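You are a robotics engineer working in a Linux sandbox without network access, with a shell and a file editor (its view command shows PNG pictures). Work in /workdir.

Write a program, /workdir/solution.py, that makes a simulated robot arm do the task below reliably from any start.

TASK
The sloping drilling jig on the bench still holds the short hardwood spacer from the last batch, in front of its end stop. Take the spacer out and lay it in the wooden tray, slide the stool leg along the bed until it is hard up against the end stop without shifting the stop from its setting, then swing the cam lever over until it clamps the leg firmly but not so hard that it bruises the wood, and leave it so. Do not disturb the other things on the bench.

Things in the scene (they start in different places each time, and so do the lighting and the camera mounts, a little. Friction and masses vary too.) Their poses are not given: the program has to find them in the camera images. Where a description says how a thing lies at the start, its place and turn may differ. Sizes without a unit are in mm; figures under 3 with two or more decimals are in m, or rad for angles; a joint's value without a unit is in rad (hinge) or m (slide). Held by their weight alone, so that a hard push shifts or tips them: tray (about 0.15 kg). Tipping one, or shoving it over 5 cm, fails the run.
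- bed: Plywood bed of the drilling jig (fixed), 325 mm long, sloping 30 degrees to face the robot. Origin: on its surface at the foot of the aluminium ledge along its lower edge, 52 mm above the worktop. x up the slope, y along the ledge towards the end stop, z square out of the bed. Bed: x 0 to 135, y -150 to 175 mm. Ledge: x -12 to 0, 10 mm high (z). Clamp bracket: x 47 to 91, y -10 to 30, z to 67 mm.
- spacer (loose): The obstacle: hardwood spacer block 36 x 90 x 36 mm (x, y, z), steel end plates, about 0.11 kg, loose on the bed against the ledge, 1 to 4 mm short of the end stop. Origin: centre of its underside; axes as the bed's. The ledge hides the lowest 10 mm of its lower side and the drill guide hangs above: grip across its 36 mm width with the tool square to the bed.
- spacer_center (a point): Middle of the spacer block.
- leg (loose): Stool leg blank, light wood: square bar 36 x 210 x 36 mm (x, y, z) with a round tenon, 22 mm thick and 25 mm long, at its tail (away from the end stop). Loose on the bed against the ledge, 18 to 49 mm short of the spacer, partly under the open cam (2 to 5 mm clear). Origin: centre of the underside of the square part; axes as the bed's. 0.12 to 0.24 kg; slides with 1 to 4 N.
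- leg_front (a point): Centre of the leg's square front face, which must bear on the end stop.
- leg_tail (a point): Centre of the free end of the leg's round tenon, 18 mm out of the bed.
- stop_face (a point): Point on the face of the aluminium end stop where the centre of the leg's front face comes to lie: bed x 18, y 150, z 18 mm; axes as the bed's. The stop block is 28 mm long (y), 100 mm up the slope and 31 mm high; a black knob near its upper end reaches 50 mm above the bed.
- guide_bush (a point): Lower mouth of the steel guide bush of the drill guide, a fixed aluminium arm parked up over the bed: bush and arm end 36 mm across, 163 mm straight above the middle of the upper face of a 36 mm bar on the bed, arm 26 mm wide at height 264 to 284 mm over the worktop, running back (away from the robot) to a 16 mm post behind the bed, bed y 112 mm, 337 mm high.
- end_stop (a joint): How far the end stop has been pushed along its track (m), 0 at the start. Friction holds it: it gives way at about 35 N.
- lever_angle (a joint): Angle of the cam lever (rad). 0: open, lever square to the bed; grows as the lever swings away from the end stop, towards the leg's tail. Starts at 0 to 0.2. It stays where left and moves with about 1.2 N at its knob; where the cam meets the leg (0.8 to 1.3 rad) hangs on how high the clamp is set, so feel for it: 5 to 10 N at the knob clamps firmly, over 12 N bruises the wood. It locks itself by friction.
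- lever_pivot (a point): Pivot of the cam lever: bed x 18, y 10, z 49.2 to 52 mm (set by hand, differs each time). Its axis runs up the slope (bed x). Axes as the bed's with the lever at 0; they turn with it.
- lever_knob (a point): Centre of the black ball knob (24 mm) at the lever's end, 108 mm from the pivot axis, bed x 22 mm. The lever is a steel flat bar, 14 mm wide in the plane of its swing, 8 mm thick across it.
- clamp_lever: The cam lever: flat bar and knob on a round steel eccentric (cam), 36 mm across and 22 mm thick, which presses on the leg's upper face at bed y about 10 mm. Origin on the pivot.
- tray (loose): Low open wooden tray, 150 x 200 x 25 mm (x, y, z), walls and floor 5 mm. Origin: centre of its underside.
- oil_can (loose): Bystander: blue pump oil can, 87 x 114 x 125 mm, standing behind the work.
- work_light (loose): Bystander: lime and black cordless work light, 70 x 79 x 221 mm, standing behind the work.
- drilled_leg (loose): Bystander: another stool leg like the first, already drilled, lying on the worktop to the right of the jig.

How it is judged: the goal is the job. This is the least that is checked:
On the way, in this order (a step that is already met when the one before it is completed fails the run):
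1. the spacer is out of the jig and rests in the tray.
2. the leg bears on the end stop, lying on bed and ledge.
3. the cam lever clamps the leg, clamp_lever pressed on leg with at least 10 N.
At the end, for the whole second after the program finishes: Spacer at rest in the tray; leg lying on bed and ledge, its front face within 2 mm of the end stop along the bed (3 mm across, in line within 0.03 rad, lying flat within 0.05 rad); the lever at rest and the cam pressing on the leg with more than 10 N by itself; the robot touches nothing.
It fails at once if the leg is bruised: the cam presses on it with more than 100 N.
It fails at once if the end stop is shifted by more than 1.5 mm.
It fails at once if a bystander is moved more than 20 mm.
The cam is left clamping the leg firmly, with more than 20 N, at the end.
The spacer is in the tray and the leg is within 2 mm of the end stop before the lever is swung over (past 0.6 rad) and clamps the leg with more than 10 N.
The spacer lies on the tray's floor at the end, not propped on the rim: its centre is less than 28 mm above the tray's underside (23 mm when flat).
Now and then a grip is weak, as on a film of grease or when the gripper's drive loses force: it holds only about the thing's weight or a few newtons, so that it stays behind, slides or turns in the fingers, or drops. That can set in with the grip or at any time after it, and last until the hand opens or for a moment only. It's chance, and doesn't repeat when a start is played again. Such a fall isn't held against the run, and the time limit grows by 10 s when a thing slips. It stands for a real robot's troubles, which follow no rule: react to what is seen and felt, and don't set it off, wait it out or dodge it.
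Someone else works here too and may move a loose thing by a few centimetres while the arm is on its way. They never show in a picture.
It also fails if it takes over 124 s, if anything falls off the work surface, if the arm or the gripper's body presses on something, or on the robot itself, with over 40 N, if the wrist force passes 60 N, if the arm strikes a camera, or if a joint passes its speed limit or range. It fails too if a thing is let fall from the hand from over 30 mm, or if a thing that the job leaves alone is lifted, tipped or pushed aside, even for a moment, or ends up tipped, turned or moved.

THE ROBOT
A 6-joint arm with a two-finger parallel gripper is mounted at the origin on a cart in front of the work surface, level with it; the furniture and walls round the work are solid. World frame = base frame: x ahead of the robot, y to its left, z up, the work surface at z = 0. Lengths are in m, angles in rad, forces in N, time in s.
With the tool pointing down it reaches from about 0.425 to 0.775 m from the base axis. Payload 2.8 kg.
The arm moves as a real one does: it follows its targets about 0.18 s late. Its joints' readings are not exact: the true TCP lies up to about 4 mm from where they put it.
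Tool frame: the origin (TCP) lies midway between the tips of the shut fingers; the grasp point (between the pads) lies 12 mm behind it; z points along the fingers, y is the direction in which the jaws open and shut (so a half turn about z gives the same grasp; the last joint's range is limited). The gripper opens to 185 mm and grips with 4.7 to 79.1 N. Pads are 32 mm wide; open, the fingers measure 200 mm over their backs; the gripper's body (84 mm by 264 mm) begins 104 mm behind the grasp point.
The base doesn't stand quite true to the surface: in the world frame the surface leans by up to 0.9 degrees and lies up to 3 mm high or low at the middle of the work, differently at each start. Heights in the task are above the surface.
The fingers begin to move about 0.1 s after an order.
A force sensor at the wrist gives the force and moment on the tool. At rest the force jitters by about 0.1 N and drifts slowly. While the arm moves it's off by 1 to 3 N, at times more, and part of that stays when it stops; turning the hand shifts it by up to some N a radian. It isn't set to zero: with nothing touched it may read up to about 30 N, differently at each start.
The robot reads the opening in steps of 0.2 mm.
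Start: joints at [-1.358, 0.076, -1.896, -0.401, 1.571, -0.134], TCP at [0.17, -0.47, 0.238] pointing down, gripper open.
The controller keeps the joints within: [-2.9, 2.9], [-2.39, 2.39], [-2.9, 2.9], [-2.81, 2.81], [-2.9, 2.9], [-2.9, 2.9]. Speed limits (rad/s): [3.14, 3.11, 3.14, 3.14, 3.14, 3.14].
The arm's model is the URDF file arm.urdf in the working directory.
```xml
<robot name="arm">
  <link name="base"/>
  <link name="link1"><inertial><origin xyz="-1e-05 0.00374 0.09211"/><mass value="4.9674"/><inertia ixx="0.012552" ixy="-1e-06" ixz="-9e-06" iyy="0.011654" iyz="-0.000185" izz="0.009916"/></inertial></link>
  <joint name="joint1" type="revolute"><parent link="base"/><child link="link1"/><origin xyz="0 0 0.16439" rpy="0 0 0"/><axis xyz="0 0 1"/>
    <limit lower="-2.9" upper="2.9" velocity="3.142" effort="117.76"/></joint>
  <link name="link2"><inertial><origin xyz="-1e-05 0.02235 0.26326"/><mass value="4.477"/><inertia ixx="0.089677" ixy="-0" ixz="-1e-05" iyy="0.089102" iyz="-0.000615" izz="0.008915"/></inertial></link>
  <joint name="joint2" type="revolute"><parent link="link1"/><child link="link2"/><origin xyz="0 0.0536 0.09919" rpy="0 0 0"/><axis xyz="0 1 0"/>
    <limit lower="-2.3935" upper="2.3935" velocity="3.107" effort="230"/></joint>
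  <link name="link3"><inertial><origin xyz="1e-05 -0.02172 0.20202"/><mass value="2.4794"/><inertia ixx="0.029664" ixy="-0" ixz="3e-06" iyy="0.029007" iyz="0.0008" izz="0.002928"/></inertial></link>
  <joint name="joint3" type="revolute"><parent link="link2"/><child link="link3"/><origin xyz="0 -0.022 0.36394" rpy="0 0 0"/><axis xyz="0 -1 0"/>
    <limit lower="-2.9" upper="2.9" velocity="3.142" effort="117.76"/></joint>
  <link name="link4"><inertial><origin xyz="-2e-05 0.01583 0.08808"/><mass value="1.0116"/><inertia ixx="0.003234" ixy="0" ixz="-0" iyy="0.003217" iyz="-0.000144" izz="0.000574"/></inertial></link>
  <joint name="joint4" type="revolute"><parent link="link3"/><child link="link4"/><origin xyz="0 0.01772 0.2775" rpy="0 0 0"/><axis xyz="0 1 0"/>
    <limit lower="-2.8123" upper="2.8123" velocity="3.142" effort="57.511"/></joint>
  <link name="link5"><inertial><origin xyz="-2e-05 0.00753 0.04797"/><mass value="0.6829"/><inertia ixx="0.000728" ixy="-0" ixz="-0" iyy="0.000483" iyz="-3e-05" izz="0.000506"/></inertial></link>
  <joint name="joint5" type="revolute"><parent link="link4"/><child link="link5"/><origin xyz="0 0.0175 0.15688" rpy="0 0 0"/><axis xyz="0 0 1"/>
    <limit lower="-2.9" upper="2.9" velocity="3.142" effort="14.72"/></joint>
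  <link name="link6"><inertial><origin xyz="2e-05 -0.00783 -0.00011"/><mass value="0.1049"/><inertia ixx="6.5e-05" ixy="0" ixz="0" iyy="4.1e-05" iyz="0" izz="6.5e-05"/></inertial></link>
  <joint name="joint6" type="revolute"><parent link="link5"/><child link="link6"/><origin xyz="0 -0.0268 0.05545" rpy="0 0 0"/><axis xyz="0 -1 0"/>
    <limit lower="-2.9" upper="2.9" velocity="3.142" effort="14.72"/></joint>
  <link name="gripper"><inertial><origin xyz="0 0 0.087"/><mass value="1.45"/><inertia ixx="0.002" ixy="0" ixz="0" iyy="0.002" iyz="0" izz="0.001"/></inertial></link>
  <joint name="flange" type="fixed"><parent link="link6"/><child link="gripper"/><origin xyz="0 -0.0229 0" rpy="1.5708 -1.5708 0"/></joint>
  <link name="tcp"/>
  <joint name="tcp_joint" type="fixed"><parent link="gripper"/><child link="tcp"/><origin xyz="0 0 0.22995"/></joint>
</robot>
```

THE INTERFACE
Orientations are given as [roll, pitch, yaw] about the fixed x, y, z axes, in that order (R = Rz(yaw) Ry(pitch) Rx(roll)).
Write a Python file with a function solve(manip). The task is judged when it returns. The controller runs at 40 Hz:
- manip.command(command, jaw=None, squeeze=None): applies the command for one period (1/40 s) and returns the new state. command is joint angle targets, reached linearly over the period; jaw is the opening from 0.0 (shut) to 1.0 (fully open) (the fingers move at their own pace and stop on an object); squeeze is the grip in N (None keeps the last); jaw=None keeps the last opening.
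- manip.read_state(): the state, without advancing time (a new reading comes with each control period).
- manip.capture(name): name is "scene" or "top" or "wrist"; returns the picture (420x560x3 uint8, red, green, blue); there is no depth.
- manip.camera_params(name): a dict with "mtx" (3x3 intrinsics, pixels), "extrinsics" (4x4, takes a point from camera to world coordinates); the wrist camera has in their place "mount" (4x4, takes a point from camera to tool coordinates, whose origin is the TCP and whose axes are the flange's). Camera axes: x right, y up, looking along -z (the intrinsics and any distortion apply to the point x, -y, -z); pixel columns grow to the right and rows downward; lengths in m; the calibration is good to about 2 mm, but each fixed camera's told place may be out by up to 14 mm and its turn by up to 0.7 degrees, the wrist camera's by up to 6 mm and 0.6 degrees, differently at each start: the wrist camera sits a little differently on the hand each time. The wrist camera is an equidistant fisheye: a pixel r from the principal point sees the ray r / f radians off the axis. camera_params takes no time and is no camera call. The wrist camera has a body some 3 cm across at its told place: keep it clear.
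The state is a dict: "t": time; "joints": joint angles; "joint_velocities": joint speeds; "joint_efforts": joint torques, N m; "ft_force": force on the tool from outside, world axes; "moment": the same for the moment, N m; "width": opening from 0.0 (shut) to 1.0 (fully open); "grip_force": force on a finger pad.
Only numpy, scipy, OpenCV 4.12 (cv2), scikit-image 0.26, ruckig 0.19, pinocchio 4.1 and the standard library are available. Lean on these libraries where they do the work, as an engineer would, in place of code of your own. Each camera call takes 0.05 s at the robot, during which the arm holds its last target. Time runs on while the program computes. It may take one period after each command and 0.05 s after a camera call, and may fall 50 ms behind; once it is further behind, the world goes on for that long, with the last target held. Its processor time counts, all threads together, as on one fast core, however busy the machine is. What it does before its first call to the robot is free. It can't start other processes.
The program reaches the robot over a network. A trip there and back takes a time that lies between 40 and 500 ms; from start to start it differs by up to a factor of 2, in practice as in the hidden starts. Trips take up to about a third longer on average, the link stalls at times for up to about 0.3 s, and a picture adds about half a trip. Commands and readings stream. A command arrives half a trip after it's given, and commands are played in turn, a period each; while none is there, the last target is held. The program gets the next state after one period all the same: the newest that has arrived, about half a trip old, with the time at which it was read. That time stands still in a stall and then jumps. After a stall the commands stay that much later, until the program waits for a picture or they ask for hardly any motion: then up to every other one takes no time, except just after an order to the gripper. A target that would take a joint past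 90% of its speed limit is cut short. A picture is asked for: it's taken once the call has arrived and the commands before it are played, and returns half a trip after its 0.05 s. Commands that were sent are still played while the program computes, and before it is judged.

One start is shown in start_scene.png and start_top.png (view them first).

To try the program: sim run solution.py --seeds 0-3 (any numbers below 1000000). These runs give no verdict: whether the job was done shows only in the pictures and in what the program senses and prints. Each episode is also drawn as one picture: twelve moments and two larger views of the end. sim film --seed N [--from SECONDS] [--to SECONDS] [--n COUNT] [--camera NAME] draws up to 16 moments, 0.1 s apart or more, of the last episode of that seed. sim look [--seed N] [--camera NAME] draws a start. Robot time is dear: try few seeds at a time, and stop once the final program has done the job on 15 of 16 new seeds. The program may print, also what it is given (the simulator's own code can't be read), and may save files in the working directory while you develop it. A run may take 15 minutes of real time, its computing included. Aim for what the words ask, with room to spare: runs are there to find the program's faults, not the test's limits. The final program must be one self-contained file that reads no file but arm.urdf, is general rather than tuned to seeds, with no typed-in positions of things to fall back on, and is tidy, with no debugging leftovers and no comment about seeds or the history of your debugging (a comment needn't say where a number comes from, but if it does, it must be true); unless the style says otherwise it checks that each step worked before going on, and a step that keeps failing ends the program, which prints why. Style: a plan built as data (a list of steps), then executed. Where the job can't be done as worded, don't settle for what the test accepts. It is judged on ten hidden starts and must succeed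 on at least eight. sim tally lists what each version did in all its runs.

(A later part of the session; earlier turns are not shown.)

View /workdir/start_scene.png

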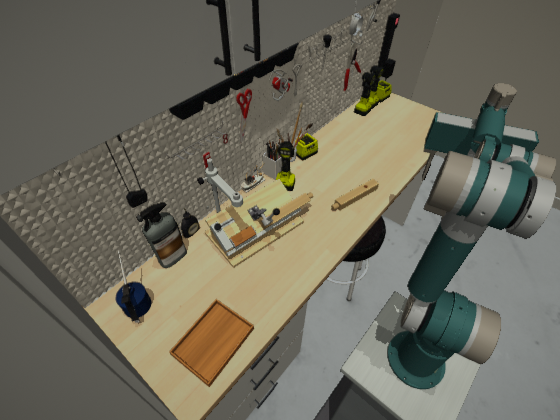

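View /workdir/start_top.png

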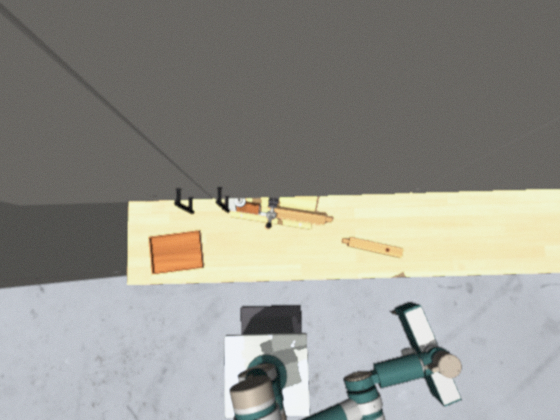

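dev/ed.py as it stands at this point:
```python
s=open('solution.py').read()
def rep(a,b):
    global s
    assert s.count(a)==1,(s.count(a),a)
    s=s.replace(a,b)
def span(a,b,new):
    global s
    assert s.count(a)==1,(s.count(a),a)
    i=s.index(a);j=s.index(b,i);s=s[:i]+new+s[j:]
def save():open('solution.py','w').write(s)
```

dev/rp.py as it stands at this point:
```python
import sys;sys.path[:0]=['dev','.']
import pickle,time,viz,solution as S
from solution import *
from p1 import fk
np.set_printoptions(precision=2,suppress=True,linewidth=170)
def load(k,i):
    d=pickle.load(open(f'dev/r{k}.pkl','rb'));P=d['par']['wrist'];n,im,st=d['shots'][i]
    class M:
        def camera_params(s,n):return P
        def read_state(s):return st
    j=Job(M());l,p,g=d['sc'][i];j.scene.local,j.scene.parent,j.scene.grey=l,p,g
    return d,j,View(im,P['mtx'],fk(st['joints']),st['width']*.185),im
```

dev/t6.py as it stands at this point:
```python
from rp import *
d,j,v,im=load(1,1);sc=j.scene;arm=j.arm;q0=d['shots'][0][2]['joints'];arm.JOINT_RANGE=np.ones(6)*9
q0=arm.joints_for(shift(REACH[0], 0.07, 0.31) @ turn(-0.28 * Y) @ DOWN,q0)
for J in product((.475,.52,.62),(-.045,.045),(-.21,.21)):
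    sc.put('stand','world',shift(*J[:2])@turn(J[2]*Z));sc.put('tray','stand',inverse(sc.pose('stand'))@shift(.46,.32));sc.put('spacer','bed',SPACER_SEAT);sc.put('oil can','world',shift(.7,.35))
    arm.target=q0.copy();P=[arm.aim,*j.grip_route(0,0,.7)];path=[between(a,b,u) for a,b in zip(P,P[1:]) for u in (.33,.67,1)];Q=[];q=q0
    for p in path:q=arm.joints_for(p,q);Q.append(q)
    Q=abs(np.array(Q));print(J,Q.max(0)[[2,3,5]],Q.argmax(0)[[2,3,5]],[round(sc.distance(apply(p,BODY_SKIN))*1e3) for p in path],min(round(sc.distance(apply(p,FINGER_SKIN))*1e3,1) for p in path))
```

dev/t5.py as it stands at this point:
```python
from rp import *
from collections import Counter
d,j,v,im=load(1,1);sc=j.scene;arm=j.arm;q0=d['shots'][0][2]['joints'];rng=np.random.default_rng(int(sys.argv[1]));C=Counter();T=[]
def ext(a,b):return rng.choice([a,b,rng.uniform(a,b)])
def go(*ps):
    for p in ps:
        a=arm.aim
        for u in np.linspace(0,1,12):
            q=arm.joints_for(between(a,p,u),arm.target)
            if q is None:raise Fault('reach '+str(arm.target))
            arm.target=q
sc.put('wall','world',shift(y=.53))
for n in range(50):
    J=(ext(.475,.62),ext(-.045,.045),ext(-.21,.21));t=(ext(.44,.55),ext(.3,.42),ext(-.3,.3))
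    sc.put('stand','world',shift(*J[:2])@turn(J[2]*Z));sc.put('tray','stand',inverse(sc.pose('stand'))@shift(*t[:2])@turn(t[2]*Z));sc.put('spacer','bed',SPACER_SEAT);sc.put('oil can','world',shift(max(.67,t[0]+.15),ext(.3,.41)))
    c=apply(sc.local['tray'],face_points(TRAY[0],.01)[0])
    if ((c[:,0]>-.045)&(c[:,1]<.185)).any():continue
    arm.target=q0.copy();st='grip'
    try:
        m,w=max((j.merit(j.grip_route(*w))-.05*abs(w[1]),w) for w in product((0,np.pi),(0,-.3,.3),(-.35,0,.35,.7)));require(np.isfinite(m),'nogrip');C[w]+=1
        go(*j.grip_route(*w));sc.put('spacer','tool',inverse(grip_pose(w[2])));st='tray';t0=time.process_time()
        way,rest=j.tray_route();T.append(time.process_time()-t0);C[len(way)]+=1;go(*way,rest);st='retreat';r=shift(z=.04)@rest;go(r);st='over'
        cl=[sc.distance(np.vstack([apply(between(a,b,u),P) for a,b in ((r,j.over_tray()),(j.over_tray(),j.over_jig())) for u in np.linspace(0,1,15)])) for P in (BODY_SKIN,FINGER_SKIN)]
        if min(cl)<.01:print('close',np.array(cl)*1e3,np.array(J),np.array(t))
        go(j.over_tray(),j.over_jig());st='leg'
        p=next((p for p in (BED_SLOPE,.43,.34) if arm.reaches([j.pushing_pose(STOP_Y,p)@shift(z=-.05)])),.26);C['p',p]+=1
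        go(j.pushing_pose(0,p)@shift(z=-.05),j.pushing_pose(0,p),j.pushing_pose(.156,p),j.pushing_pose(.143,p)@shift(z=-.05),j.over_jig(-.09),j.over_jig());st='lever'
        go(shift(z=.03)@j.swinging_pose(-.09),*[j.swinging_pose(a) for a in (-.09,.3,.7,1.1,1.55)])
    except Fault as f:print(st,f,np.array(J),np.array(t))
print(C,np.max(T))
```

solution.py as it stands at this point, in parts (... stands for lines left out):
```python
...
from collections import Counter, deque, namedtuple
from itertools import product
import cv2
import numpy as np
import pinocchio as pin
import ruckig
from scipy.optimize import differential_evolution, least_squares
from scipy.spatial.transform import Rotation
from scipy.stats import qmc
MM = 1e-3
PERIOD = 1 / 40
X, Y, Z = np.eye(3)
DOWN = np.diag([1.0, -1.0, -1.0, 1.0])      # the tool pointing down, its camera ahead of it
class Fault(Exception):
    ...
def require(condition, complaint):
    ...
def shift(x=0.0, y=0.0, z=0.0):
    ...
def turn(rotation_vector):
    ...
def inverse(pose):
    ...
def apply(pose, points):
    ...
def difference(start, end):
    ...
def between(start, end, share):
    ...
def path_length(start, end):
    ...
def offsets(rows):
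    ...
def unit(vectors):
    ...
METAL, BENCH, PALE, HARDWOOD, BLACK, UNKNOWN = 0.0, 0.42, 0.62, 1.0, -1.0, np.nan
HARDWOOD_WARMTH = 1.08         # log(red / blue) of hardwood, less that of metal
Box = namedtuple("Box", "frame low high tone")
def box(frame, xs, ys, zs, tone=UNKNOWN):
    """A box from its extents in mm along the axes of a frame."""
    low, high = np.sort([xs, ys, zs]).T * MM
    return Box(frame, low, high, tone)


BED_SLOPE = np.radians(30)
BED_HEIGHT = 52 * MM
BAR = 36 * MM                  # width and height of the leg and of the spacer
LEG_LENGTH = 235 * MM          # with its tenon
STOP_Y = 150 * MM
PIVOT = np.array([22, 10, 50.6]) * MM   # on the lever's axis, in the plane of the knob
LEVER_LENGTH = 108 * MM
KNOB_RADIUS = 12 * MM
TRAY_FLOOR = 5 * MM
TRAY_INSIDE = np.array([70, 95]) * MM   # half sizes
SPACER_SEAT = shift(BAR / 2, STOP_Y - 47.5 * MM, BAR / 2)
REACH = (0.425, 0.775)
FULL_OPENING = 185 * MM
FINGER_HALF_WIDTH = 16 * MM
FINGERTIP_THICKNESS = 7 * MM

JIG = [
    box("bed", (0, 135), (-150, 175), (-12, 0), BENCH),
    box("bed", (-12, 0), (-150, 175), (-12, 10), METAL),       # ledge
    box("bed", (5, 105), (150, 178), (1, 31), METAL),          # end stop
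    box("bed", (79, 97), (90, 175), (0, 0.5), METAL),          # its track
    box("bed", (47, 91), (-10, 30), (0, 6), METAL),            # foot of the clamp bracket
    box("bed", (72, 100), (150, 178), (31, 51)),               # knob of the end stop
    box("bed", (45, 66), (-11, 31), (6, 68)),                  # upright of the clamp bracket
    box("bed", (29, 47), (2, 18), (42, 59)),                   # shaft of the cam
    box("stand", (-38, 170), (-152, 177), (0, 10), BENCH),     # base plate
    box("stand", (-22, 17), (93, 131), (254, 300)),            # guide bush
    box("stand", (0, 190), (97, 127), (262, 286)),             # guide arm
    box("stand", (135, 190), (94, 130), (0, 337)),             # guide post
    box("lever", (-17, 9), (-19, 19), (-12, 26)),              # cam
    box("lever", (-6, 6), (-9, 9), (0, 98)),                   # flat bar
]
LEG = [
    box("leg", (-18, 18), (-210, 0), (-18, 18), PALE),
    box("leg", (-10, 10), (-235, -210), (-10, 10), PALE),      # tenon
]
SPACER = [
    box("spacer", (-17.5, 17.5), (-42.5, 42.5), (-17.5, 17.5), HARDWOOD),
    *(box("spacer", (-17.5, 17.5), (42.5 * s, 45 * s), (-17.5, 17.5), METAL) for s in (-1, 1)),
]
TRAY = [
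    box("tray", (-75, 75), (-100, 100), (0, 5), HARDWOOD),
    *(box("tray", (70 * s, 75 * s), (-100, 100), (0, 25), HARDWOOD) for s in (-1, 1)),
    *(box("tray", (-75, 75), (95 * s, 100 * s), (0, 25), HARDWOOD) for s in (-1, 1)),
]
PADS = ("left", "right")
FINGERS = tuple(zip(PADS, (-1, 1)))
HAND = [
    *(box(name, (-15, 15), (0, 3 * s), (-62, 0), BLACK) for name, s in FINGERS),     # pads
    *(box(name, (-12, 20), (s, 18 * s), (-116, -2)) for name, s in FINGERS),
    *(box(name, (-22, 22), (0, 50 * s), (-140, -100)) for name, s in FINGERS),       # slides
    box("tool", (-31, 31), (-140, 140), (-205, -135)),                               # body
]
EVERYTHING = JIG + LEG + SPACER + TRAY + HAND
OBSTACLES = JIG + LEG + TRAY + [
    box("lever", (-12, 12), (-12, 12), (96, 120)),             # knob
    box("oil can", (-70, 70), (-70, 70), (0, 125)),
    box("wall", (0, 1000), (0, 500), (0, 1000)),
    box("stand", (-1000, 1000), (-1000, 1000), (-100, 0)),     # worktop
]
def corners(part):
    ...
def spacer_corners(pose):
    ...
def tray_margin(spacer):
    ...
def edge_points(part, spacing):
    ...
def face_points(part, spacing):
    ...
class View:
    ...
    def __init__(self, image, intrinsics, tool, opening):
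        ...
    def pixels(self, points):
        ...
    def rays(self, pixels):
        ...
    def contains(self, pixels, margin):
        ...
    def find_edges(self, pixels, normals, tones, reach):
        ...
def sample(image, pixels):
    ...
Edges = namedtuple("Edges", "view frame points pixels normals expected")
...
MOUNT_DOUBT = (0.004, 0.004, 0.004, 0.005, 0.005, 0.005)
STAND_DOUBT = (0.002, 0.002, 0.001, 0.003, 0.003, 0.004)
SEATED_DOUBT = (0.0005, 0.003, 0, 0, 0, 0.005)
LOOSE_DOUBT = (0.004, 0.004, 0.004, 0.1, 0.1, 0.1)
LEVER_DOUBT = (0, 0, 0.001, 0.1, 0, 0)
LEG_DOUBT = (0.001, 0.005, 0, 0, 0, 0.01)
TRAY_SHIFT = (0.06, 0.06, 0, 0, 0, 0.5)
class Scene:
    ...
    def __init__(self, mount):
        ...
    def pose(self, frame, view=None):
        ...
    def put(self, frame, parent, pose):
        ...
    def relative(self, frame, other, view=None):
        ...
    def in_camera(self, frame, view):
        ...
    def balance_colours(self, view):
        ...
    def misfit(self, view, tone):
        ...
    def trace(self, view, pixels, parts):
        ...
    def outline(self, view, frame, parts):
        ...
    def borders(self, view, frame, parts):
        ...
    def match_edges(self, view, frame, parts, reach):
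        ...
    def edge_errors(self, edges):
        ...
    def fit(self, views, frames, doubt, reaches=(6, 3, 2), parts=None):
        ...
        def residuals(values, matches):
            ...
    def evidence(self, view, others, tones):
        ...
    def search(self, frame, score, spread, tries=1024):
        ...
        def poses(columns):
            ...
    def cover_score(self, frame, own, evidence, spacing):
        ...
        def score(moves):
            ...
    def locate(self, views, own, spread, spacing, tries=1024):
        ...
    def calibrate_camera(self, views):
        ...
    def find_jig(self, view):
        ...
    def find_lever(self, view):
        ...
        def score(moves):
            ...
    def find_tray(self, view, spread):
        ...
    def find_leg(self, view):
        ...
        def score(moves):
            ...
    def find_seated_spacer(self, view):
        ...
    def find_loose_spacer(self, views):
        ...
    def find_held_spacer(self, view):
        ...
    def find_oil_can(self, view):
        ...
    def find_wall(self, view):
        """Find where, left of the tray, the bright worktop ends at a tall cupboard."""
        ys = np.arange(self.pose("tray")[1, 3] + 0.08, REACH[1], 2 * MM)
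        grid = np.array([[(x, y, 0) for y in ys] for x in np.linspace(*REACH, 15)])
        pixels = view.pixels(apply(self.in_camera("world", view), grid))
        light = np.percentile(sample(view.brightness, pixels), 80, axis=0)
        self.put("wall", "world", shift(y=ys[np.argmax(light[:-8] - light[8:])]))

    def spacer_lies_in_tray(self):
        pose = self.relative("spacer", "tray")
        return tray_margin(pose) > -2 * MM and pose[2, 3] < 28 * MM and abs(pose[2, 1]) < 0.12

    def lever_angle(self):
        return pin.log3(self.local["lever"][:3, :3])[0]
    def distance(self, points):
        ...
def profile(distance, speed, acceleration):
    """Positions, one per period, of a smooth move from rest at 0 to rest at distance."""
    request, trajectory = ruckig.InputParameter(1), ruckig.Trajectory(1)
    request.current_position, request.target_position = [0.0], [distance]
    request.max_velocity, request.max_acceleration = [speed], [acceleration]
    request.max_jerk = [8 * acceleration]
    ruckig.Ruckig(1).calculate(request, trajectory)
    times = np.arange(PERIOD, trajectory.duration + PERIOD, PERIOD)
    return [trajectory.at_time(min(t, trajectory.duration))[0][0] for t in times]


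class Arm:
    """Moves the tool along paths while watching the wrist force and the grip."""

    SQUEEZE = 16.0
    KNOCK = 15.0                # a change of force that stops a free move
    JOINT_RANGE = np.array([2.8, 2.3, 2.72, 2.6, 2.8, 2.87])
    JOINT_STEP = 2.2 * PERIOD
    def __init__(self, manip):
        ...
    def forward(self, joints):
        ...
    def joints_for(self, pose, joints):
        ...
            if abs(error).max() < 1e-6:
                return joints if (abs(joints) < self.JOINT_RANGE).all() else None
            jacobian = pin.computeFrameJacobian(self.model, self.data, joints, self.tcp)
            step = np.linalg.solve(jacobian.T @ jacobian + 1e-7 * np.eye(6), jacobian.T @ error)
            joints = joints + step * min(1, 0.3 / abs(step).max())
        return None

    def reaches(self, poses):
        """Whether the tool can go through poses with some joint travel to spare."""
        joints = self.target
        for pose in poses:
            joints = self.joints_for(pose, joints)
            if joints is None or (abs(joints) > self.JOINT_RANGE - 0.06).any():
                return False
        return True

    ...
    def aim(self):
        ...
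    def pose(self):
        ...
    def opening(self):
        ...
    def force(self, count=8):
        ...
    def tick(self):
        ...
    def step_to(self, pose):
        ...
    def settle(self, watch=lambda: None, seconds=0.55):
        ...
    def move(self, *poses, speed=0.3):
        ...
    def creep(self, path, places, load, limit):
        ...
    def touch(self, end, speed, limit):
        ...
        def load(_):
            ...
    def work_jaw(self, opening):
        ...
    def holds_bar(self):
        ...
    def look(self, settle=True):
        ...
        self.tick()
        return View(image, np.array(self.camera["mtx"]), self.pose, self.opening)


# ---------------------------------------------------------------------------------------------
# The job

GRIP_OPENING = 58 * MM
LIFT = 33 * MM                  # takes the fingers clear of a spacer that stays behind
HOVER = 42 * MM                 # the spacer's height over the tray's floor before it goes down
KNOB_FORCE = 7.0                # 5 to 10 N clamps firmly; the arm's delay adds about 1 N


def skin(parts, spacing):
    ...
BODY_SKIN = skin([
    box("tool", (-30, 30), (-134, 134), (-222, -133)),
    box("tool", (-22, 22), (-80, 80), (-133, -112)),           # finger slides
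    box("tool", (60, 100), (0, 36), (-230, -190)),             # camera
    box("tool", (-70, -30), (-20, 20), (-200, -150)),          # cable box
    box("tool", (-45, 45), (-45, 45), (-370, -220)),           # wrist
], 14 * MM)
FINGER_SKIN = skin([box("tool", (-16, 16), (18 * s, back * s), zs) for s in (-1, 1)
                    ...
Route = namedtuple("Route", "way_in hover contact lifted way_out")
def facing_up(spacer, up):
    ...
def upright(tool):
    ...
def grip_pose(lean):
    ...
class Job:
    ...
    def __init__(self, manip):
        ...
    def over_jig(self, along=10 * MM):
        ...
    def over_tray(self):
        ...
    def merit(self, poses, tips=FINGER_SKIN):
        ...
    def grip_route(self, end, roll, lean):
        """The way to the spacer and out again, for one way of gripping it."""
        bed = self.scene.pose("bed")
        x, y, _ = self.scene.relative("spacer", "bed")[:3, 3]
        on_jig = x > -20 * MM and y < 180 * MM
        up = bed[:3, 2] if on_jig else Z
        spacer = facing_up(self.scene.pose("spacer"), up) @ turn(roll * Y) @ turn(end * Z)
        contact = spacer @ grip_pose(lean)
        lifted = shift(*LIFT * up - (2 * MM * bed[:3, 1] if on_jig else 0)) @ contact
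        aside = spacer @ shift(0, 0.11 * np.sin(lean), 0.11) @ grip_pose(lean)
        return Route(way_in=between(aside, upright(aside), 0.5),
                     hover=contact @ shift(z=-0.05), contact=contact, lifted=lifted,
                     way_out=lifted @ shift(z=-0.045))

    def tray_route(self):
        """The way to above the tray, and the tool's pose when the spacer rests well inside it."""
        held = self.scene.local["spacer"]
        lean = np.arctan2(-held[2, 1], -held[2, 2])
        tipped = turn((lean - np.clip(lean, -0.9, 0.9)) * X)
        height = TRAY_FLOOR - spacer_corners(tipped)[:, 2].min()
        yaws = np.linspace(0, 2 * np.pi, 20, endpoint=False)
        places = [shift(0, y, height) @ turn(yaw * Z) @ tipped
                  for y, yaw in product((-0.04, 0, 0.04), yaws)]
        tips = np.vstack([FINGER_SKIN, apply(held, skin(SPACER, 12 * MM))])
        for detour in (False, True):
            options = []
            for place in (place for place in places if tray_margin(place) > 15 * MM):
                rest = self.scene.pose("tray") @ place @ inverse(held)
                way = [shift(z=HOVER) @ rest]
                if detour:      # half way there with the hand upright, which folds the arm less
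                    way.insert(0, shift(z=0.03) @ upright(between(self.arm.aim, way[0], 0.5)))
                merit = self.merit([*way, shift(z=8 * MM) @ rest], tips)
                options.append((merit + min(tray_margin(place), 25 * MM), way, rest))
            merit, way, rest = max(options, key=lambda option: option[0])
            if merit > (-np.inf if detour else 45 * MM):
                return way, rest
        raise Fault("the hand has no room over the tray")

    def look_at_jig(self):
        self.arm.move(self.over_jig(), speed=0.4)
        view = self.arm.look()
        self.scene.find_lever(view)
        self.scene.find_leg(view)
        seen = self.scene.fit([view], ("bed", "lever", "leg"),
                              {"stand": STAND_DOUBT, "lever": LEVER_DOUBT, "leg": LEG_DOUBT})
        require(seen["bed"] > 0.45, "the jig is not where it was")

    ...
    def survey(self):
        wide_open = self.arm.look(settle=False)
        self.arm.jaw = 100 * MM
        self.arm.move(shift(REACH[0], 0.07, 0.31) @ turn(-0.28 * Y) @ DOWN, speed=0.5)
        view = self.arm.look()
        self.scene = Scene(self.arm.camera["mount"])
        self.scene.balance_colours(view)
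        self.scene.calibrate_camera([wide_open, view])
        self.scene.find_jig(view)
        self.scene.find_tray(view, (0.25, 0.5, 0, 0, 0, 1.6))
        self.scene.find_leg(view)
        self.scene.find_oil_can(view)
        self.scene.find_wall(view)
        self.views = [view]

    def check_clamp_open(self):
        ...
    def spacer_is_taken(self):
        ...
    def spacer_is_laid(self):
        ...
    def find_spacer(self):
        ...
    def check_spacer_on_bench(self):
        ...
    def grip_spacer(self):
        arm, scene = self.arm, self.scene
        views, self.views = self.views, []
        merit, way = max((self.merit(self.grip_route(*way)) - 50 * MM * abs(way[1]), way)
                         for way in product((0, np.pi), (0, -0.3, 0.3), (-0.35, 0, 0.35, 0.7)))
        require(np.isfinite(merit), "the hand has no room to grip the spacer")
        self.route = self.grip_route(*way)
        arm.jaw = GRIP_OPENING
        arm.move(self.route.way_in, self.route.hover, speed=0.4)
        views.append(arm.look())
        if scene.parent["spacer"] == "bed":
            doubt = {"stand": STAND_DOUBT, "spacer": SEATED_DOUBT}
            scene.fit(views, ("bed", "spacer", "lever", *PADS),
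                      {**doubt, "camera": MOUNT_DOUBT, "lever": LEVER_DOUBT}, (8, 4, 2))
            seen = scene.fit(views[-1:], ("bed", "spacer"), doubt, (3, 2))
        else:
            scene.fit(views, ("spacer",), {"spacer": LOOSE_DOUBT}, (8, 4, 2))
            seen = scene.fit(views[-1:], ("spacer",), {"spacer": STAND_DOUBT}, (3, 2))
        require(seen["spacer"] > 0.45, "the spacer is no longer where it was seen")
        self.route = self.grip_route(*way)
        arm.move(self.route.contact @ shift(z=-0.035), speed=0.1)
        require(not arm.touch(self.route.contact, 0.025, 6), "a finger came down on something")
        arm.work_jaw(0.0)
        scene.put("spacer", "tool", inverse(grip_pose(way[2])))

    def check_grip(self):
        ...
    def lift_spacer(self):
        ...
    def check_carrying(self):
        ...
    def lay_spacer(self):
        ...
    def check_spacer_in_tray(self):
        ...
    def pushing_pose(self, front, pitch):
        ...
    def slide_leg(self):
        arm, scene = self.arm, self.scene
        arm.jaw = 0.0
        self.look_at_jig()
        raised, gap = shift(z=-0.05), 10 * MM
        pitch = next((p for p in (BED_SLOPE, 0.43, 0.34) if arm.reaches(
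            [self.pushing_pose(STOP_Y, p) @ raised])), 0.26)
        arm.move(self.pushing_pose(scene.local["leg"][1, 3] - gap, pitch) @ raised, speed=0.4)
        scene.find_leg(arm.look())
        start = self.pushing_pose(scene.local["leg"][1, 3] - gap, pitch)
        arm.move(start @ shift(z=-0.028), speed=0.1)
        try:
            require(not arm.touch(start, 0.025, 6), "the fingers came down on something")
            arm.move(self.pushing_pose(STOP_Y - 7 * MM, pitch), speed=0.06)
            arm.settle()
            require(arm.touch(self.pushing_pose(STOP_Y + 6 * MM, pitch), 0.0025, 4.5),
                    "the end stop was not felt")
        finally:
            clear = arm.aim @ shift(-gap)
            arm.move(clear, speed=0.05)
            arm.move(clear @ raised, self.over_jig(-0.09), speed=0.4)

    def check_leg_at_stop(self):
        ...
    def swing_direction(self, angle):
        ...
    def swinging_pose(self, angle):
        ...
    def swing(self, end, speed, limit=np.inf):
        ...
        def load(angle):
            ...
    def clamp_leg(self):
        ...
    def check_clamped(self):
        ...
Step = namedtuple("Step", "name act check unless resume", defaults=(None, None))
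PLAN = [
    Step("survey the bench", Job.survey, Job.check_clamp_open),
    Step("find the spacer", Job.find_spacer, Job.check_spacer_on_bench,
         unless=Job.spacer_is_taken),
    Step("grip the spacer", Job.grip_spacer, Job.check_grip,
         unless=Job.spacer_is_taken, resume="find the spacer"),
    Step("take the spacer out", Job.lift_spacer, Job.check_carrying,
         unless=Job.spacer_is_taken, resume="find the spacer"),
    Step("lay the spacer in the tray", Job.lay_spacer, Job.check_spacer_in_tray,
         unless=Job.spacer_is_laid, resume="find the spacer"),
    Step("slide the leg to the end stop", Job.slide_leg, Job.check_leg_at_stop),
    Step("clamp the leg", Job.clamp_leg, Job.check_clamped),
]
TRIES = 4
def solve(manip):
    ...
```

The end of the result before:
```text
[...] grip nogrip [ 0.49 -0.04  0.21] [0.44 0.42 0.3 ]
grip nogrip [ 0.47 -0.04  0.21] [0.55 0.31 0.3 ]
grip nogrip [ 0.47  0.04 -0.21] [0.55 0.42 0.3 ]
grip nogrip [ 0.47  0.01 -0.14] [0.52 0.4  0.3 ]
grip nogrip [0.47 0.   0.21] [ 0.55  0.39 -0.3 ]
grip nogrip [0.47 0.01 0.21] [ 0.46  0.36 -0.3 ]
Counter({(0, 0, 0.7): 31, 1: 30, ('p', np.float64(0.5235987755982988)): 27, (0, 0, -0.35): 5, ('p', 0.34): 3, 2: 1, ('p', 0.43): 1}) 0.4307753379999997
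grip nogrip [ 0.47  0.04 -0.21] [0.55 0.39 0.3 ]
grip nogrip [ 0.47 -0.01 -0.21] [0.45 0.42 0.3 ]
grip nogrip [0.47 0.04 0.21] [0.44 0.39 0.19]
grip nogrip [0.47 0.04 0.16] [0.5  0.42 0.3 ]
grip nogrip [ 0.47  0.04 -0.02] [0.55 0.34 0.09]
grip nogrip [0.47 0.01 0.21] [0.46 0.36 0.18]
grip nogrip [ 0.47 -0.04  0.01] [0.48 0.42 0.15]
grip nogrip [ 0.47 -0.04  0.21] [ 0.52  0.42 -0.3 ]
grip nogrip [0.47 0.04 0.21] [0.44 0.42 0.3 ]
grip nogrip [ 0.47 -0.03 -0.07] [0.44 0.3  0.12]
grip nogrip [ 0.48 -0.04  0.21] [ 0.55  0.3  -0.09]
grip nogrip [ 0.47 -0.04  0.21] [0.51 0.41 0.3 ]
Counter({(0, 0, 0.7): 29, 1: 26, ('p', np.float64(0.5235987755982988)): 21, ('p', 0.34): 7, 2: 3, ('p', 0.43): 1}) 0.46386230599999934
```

```bash
cd /workdir; python - <<'E'
import sys;sys.path[:0]=['dev']
from ed import *
rep('aside = spacer @ shift(0, 0.11','aside = shift(-0.03) @ spacer @ shift(0, 0.11')
rep('self.arm.move(shift(REACH[0], 0.07, 0.31) @ turn(-0.28 * Y) @ DOWN, speed=0.5)','self.arm.move(SURVEY_POSE, speed=0.5)')
rep('GRIP_OPENING = 58','SURVEY_POSE = shift(0.39, 0.07, 0.31) @ turn(-0.35 * Y) @ DOWN     # sees all that is in reach\nGRIP_OPENING = 58')
save()
t=open('dev/t5.py').read().replace("rng=np","q0=arm.joints_for(SURVEY_POSE,q0);rng=np");open('dev/t5.py','w').write(t)
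t=open('dev/t6.py').read().replace("shift(REACH[0], 0.07, 0.31) @ turn(-0.28 * Y) @ DOWN,q0)","SURVEY_POSE,q0);sc.put('wall','world',shift(y=.53))").replace("shift(.46,.32)","shift(.46,.37)").replace("min(round(sc.distance(apply(p,FINGER_SKIN))*1e3,1) for p in path)","min(round(sc.distance(apply(between(P[0],P[1],u),FINGER_SKIN))*1e3,1) for u in np.linspace(0,1,20))");open('dev/t6.py','w').write(t)
E
python dev/t6.py
```

```text
(0.475, -0.045, -0.21) [2.48 1.28 2.52] [ 0  8 14] [82, 48, 36, 41, 49, 54, 43, 35, 29, 28, 24, 20, 29, 39, 49] 26.1
(0.475, -0.045, 0.21) [2.77 2.54 1.95] [14 10  4] [71, 53, 44, 49, 53, 54, 43, 35, 29, 28, 24, 20, 29, 39, 49] 18.6
(0.475, 0.045, -0.21) [2.44 0.93 2.73] [ 0  0 14] [76, 40, 36, 41, 49, 54, 43, 35, 29, 28, 24, 20, 29, 39, 49] 22.5
(0.475, 0.045, 0.21) [2.56 1.94 2.21] [11  8 14] [68, 42, 44, 49, 53, 54, 43, 35, 29, 28, 24, 20, 29, 39, 49] 18.5
(0.52, -0.045, -0.21) [2.45 1.23 2.46] [ 0  8 14] [100, 50, 36, 41, 49, 54, 43, 35, 29, 28, 24, 20, 29, 39, 49] 27.4
(0.52, -0.045, 0.21) [2.62 2.36 1.89] [14  8  3] [79, 59, 44, 49, 53, 54, 43, 35, 29, 28, 24, 20, 29, 39, 49] 29.0
(0.52, 0.045, -0.21) [2.41 0.95 2.67] [ 0  0 14] [87, 44, 36, 41, 49, 54, 43, 35, 29, 28, 24, 20, 29, 39, 49] 27.1
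(0.52, 0.045, 0.21) [2.49 1.89 2.12] [0 8 4] [77, 45, 44, 49, 53, 54, 43, 35, 29, 28, 24, 20, 29, 39, 49] 28.1
(0.62, -0.045, -0.21) [2.38 1.08 2.36] [ 0  8 14] [145, 72, 36, 41, 49, 40, 42, 35, 29, 28, 24, 20, 29, 39, 49] 27.4
(0.62, -0.045, 0.21) [2.46 2.05 1.8 ] [0 8 3] [110, 73, 44, 49, 53, 54, 43, 35, 29, 28, 24, 20, 29, 39, 49] 32.8
(0.62, 0.045, -0.21) [2.35 0.99 2.55] [ 0  0 14] [132, 68, 36, 41, 49, 39, 30, 18, 7, 17, 24, 20, 29, 39, 49] 27.4
(0.62, 0.045, 0.21) [2.43 1.73 1.99] [0 8 3] [107, 59, 44, 49, 53, 54, 43, 35, 29, 28, 24, 20, 29, 39, 49] 32.1
```

```bash
cd /workdir; python - <<'E'
import sys;sys.path[:0]=['dev']
from ed import *
rep('[2.8, 2.3, 2.72, 2.6, 2.8, 2.87]','[2.8, 2.3, 2.79, 2.6, 2.8, 2.86]')
rep('def reaches(self, poses):','def reaches(self, poses, spare=0.02):')
rep('self.JOINT_RANGE - 0.06','self.JOINT_RANGE - spare')
rep('@ raised])), 0.26)','@ raised], spare=0.15)), 0.26)')
save()
from rp import *
d,j,v,im=load(1,1);sc=j.scene;arm=j.arm;sc.put('wall','world',shift(y=.53))
J=(.62,-.02,-.21);t=(.44,.42,-.3)
sc.put('stand','world',shift(*J[:2])@turn(J[2]*Z));sc.put('tray','stand',inverse(sc.pose('stand'))@shift(*t[:2])@turn(t[2]*Z));sc.put('spacer','bed',SPACER_SEAT);sc.put('oil can','world',shift(.72,.4))
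arm.target=arm.joints_for(j.grip_route(0,0,.7).way_out,arm.target);held=inverse(grip_pose(.7));tips=np.vstack([FINGER_SKIN, apply(held, skin(SPACER, 12 * MM))])
for yaw in np.arange(0,2.2,.314):
  sp=shift(0,-.04,.023)@turn(yaw*Z);p=sc.pose('tray')@sp@inverse(held);h=shift(z=.042)@p
  for poses in ([arm.aim,h],[arm.aim,shift(z=.03)@upright(between(arm.aim,h,.5)),h]):
    path=[between(a,b,u) for a,b in zip(poses,poses[1:]) for u in (.25,.5,.75,1)]
    print(round(yaw,2),round(tray_margin(sp)*1e3),j.arm.reaches(path),[round(sc.distance(apply(q,BODY_SKIN))*1e3) for q in path],[round(sc.distance(apply(q,tips))*1e3) for q in path])
E
```

```text
0.0 10 True [58, -3, -62, -121] [50, 53, 38, 22]
0.0 10 True [54, 52, 53, 56, 101, 45, -41, -121] [38, 49, 64, 67, 54, 42, 32, 22]
0.31 7 True [62, 2, -58, -120] [49, 53, 37, 22]
0.31 7 True [56, 61, 68, 76, 102, 48, -39, -120] [39, 50, 65, 67, 54, 42, 32, 22]
0.63 8 True [67, 8, -56, -120] [48, 52, 36, 22]
0.63 8 True [58, 67, 74, 75, 103, 48, -40, -120] [40, 48, 62, 67, 54, 42, 32, 22]
0.94 14 True [71, 12, -43, -93] [47, 51, 36, 22]
0.94 14 True [59, 69, 79, 77, 104, 52, -27, -93] [41, 47, 60, 67, 54, 42, 32, 22]
1.26 22 True [73, 23, -15, -54] [46, 49, 35, 22]
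1.26 22 True [59, 71, 81, 79, 105, 63, -1, -54] [41, 46, 59, 67, 53, 42, 31, 22]
1.57 25 True [76, 40, 18, -27] [46, 48, 34, 25]
1.57 25 True [60, 73, 84, 65, 109, 60, 9, -27] [40, 46, 58, 67, 53, 41, 31, 25]
1.88 22 True [78, 65, 36, 15] [45, 47, 33, 22]
1.88 22 True [61, 74, 77, 53, 104, 66, 32, 15] [40, 45, 57, 67, 53, 41, 31, 22]
2.2 14 True [82, 89, 66, 40] [45, 46, 33, 22]
2.2 14 True [62, 76, 70, 48, 99, 80, 59, 40] [39, 44, 57, 67, 53, 41, 31, 22]
```

```bash
cd /workdir; sed -i 's/if tray_margin(place) > 15 \* MM/if tray_margin(place) > 12 * MM/' solution.py; sed -i 's/^    arm.target=q0.copy();st=/    if apply(sc.pose("tray"),corners(TRAY[0]))[:,1].max()>.535:continue\n    arm.target=q0.copy();st=/; s/print(st,f,np.array(J),np.array(t))/print(st,f,w,np.array(J),np.array(t),sc.pose("oil can")[:2,3])/' dev/t5.py; for i in 1 2 3 4; do OMP_NUM_THREADS=1 python dev/t5.py $i > dev/o$i.txt 2>&1 & done; wait; cat dev/o[1234].txt
```

```text
tray the hand has no room over the tray (0, 0, -0.35) [ 0.62  0.04 -0.21] [ 0.5   0.33 -0.3 ] [0.67 0.3 ]
tray the hand has no room over the tray (0, 0, 0.7) [0.47 0.04 0.21] [ 0.55  0.39 -0.3 ] [0.7  0.41]
tray the hand has no room over the tray (0, 0, 0.7) [ 0.47 -0.03  0.21] [0.52 0.3  0.3 ] [0.67 0.3 ]
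tray the hand has no room over the tray (0, 0, -0.35) [ 0.62  0.04 -0.21] [0.44 0.33 0.3 ] [0.67 0.3 ]
tray the hand has no room over the tray (0, 0, -0.35) [ 0.62  0.04 -0.15] [ 0.53  0.35 -0.3 ] [0.68 0.3 ]
tray the hand has no room over the tray (0, 0, 0.7) [ 0.49 -0.04  0.21] [ 0.55  0.34 -0.3 ] [0.7  0.34]
Counter({(0, 0, 0.7): 28, ('p', np.float64(0.5235987755982988)): 19, 1: 18, 2: 7, ('p', 0.43): 4, (0, 0, -0.35): 3, ('p', 0.34): 2}) 0.5457982799999996
tray the hand has no room over the tray (0, 0, 0.7) [ 0.47 -0.04  0.21] [ 0.55  0.32 -0.3 ] [0.7 0.3]
tray the hand has no room over the tray (0, 0, -0.35) [ 0.62  0.04 -0.16] [0.44 0.3  0.28] [0.67 0.3 ]
tray the hand has no room over the tray (0, 0, -0.35) [ 0.62  0.04 -0.21] [ 0.44  0.31 -0.3 ] [0.67 0.32]
tray the hand has no room over the tray (0, 0, -0.35) [ 0.62  0.04 -0.21] [ 0.55  0.3  -0.3 ] [0.7  0.33]
tray the hand has no room over the tray (0, 0, 0.7) [ 0.47 -0.04  0.21] [0.55 0.31 0.3 ] [0.7  0.31]
tray the hand has no room over the tray (0, 0, 0.7) [0.47 0.   0.21] [ 0.55  0.39 -0.3 ] [0.7  0.41]
Counter({(0, 0, 0.7): 24, 1: 20, ('p', np.float64(0.5235987755982988)): 19, (0, 0, -0.35): 3, ('p', 0.43): 1, ('p', 0.34): 1, 2: 1}) 0.43249940900000006
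tray the hand has no room over the tray (0, 0, 0.7) [ 0.47  0.04 -0.02] [0.55 0.34 0.09] [0.7  0.41]
tray the hand has no room over the tray (0, 0, 0.7) [ 0.48 -0.04  0.21] [ 0.55  0.3  -0.09] [0.7  0.41]
tray the hand has no room over the tray (0, 0, 0.7) [ 0.47 -0.04  0.21] [0.51 0.41 0.3 ] [0.67 0.41]
Counter({(0, 0, 0.7): 25, 1: 19, ('p', np.float64(0.5235987755982988)): 15, ('p', 0.43): 6, 2: 3, ('p', 0.34): 1}) 0.5516557870000001
tray the hand has no room over the tray (0, 0, 0.7) [0.47 0.04 0.21] [0.55 0.42 0.3 ] [0.7  0.41]
tray the hand has no room over the tray (0, 0, -0.35) [ 0.62  0.04 -0.14] [0.44 0.3  0.3 ] [0.67 0.3 ]
tray the hand has no room over the tray (0, 0, 0.7) [ 0.62  0.04 -0.07] [0.52 0.37 0.11] [0.67 0.3 ]
tray the hand has no room over the tray (0, 0, 0.7) [ 0.47 -0.04  0.21] [ 0.52  0.3  -0.06] [0.67 0.3 ]
tray the hand has no room over the tray (0, 0, 0.7) [0.47 0.04 0.03] [0.55 0.37 0.3 ] [0.7  0.41]
Counter({(0, 0, 0.7): 31, 1: 25, ('p', np.float64(0.5235987755982988)): 21, ('p', 0.43): 6, 2: 2, (0, 0, -0.35): 1}) 0.522719262999999
```

```bash
cd /workdir; python - <<'E'
import sys;sys.path[:0]=['dev']
from ed import *
span('        yaws = np.linspace(0, 2 * np.pi, 20','    def look_at_jig','''        tips = np.vstack([FINGER_SKIN, apply(held, skin(SPACER, 12 * MM))])
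        options = []
        for detour, ys in ((False, (-0.04, 0, 0.04)), (True, np.linspace(-0.06, 0.06, 7))):
            for y, yaw in product(ys, np.linspace(0, 2 * np.pi, 24, endpoint=False)):
                place = shift(0, y, height) @ turn(yaw * Z) @ tipped
                if tray_margin(place) < 10 * MM:
                    continue
                rest = self.scene.pose("tray") @ place @ inverse(held)
                way = [shift(z=HOVER) @ rest]
                if detour:      # round the front of the jig, upright so that the arm folds less
                    way.insert(0, shift(-0.05, 0, 0.03) @ upright(between(self.arm.aim, way[0], 0.5)))
                merit = self.merit([*way, shift(z=8 * MM) @ rest], tips) - 5 * MM * detour
                options.append((merit + min(tray_margin(place), 25 * MM), way, rest))
            merit, way, rest = max(options, key=lambda option: option[0])
            if merit > 45 * MM:
                break
        require(np.isfinite(merit), "the hand has no room over the tray")
        return way, rest

''')
rep('(-70, 70), (-70, 70), (0, 125)','(-60, 60), (-60, 60), (0, 125)')
rep('''        x, y, _ = self.scene.relative("spacer", "bed")[:3, 3]
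        on_jig = x > -20 * MM and y < 180 * MM
''','''        on_jig = self.scene.spacer_lies_on_jig()
''')
rep('''    def spacer_lies_in_tray''','''    def spacer_lies_on_jig(self):
        x, y, z = self.relative("spacer", "bed")[:3, 3]
        return x > -20 * MM and y < 180 * MM and z > 0

    def spacer_lies_in_tray''')
span('        merit, way = max((self.merit(self.grip_route','        require(np.isfinite','''        merit, way = self.best_grip()
''')
rep('''        merit, way = self.best_grip()
        require(np.isfinite(merit), "the hand has no room to grip the spacer")
''','''        way = self.best_grip()
''')
rep('''    def tray_route(''','''    def best_grip(self):
        leans = (0.55, 0.7) if self.scene.spacer_lies_on_jig() else (-0.7, -0.35, 0, 0.35, 0.7)
        merit, *way = max((self.merit(self.grip_route(end, roll, lean)) - 50 * MM * abs(roll)
                           - 3 * MM * abs(lean), end, roll, lean)
                          for end, roll, lean in product((0, np.pi), (0, -0.3, 0.3), leans))
        require(np.isfinite(merit), "the hand has no room to grip the spacer")
        return way

    def tray_route(''')
save()
t=open('dev/t5.py').read();a=t.index("m,w=max(");b=t.index("C[w]+=1");t=t[:a]+"w=tuple(j.best_grip());"+t[b:];open('dev/t5.py','w').write(t)
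E
for i in 1 2 3 4; do OMP_NUM_THREADS=1 python dev/t5.py $i > dev/o$i.txt 2>&1 & done; wait; cat dev/o[1234].txt
```

```text
close [34.9   4.26] [0.47 0.04 0.21] [ 0.55  0.39 -0.3 ]
Counter({(0, 0, 0.7): 28, ('p', np.float64(0.5235987755982988)): 25, 1: 22, 2: 9, ('p', 0.43): 4, (0, 0, 0.55): 3, ('p', 0.34): 2}) 1.2432118370000005
close [36.81  5.92] [ 0.47 -0.04  0.21] [ 0.55  0.32 -0.3 ]
close [34.66  4.32] [ 0.47 -0.04  0.21] [0.55 0.31 0.3 ]
close [36.05  8.07] [0.47 0.   0.21] [ 0.55  0.39 -0.3 ]
Counter({(0, 0, 0.7): 25, ('p', np.float64(0.5235987755982988)): 25, 1: 23, 2: 4, (0, 0, 0.55): 2, ('p', 0.43): 1, ('p', 0.34): 1}) 1.2308240010000002
close [36.81  7.57] [ 0.48 -0.04  0.21] [ 0.55  0.3  -0.09]
Counter({(0, 0, 0.7): 25, 1: 20, ('p', np.float64(0.5235987755982988)): 17, ('p', 0.43): 7, 2: 5, ('p', 0.34): 1}) 1.1994615450000001
close [8.65 5.66] [0.47 0.04 0.21] [0.55 0.42 0.3 ]
Counter({(0, 0, 0.7): 31, 1: 28, ('p', np.float64(0.5235987755982988)): 25, ('p', 0.43): 7, 2: 4, (0, 0, 0.55): 1}) 1.1959445300000002
```

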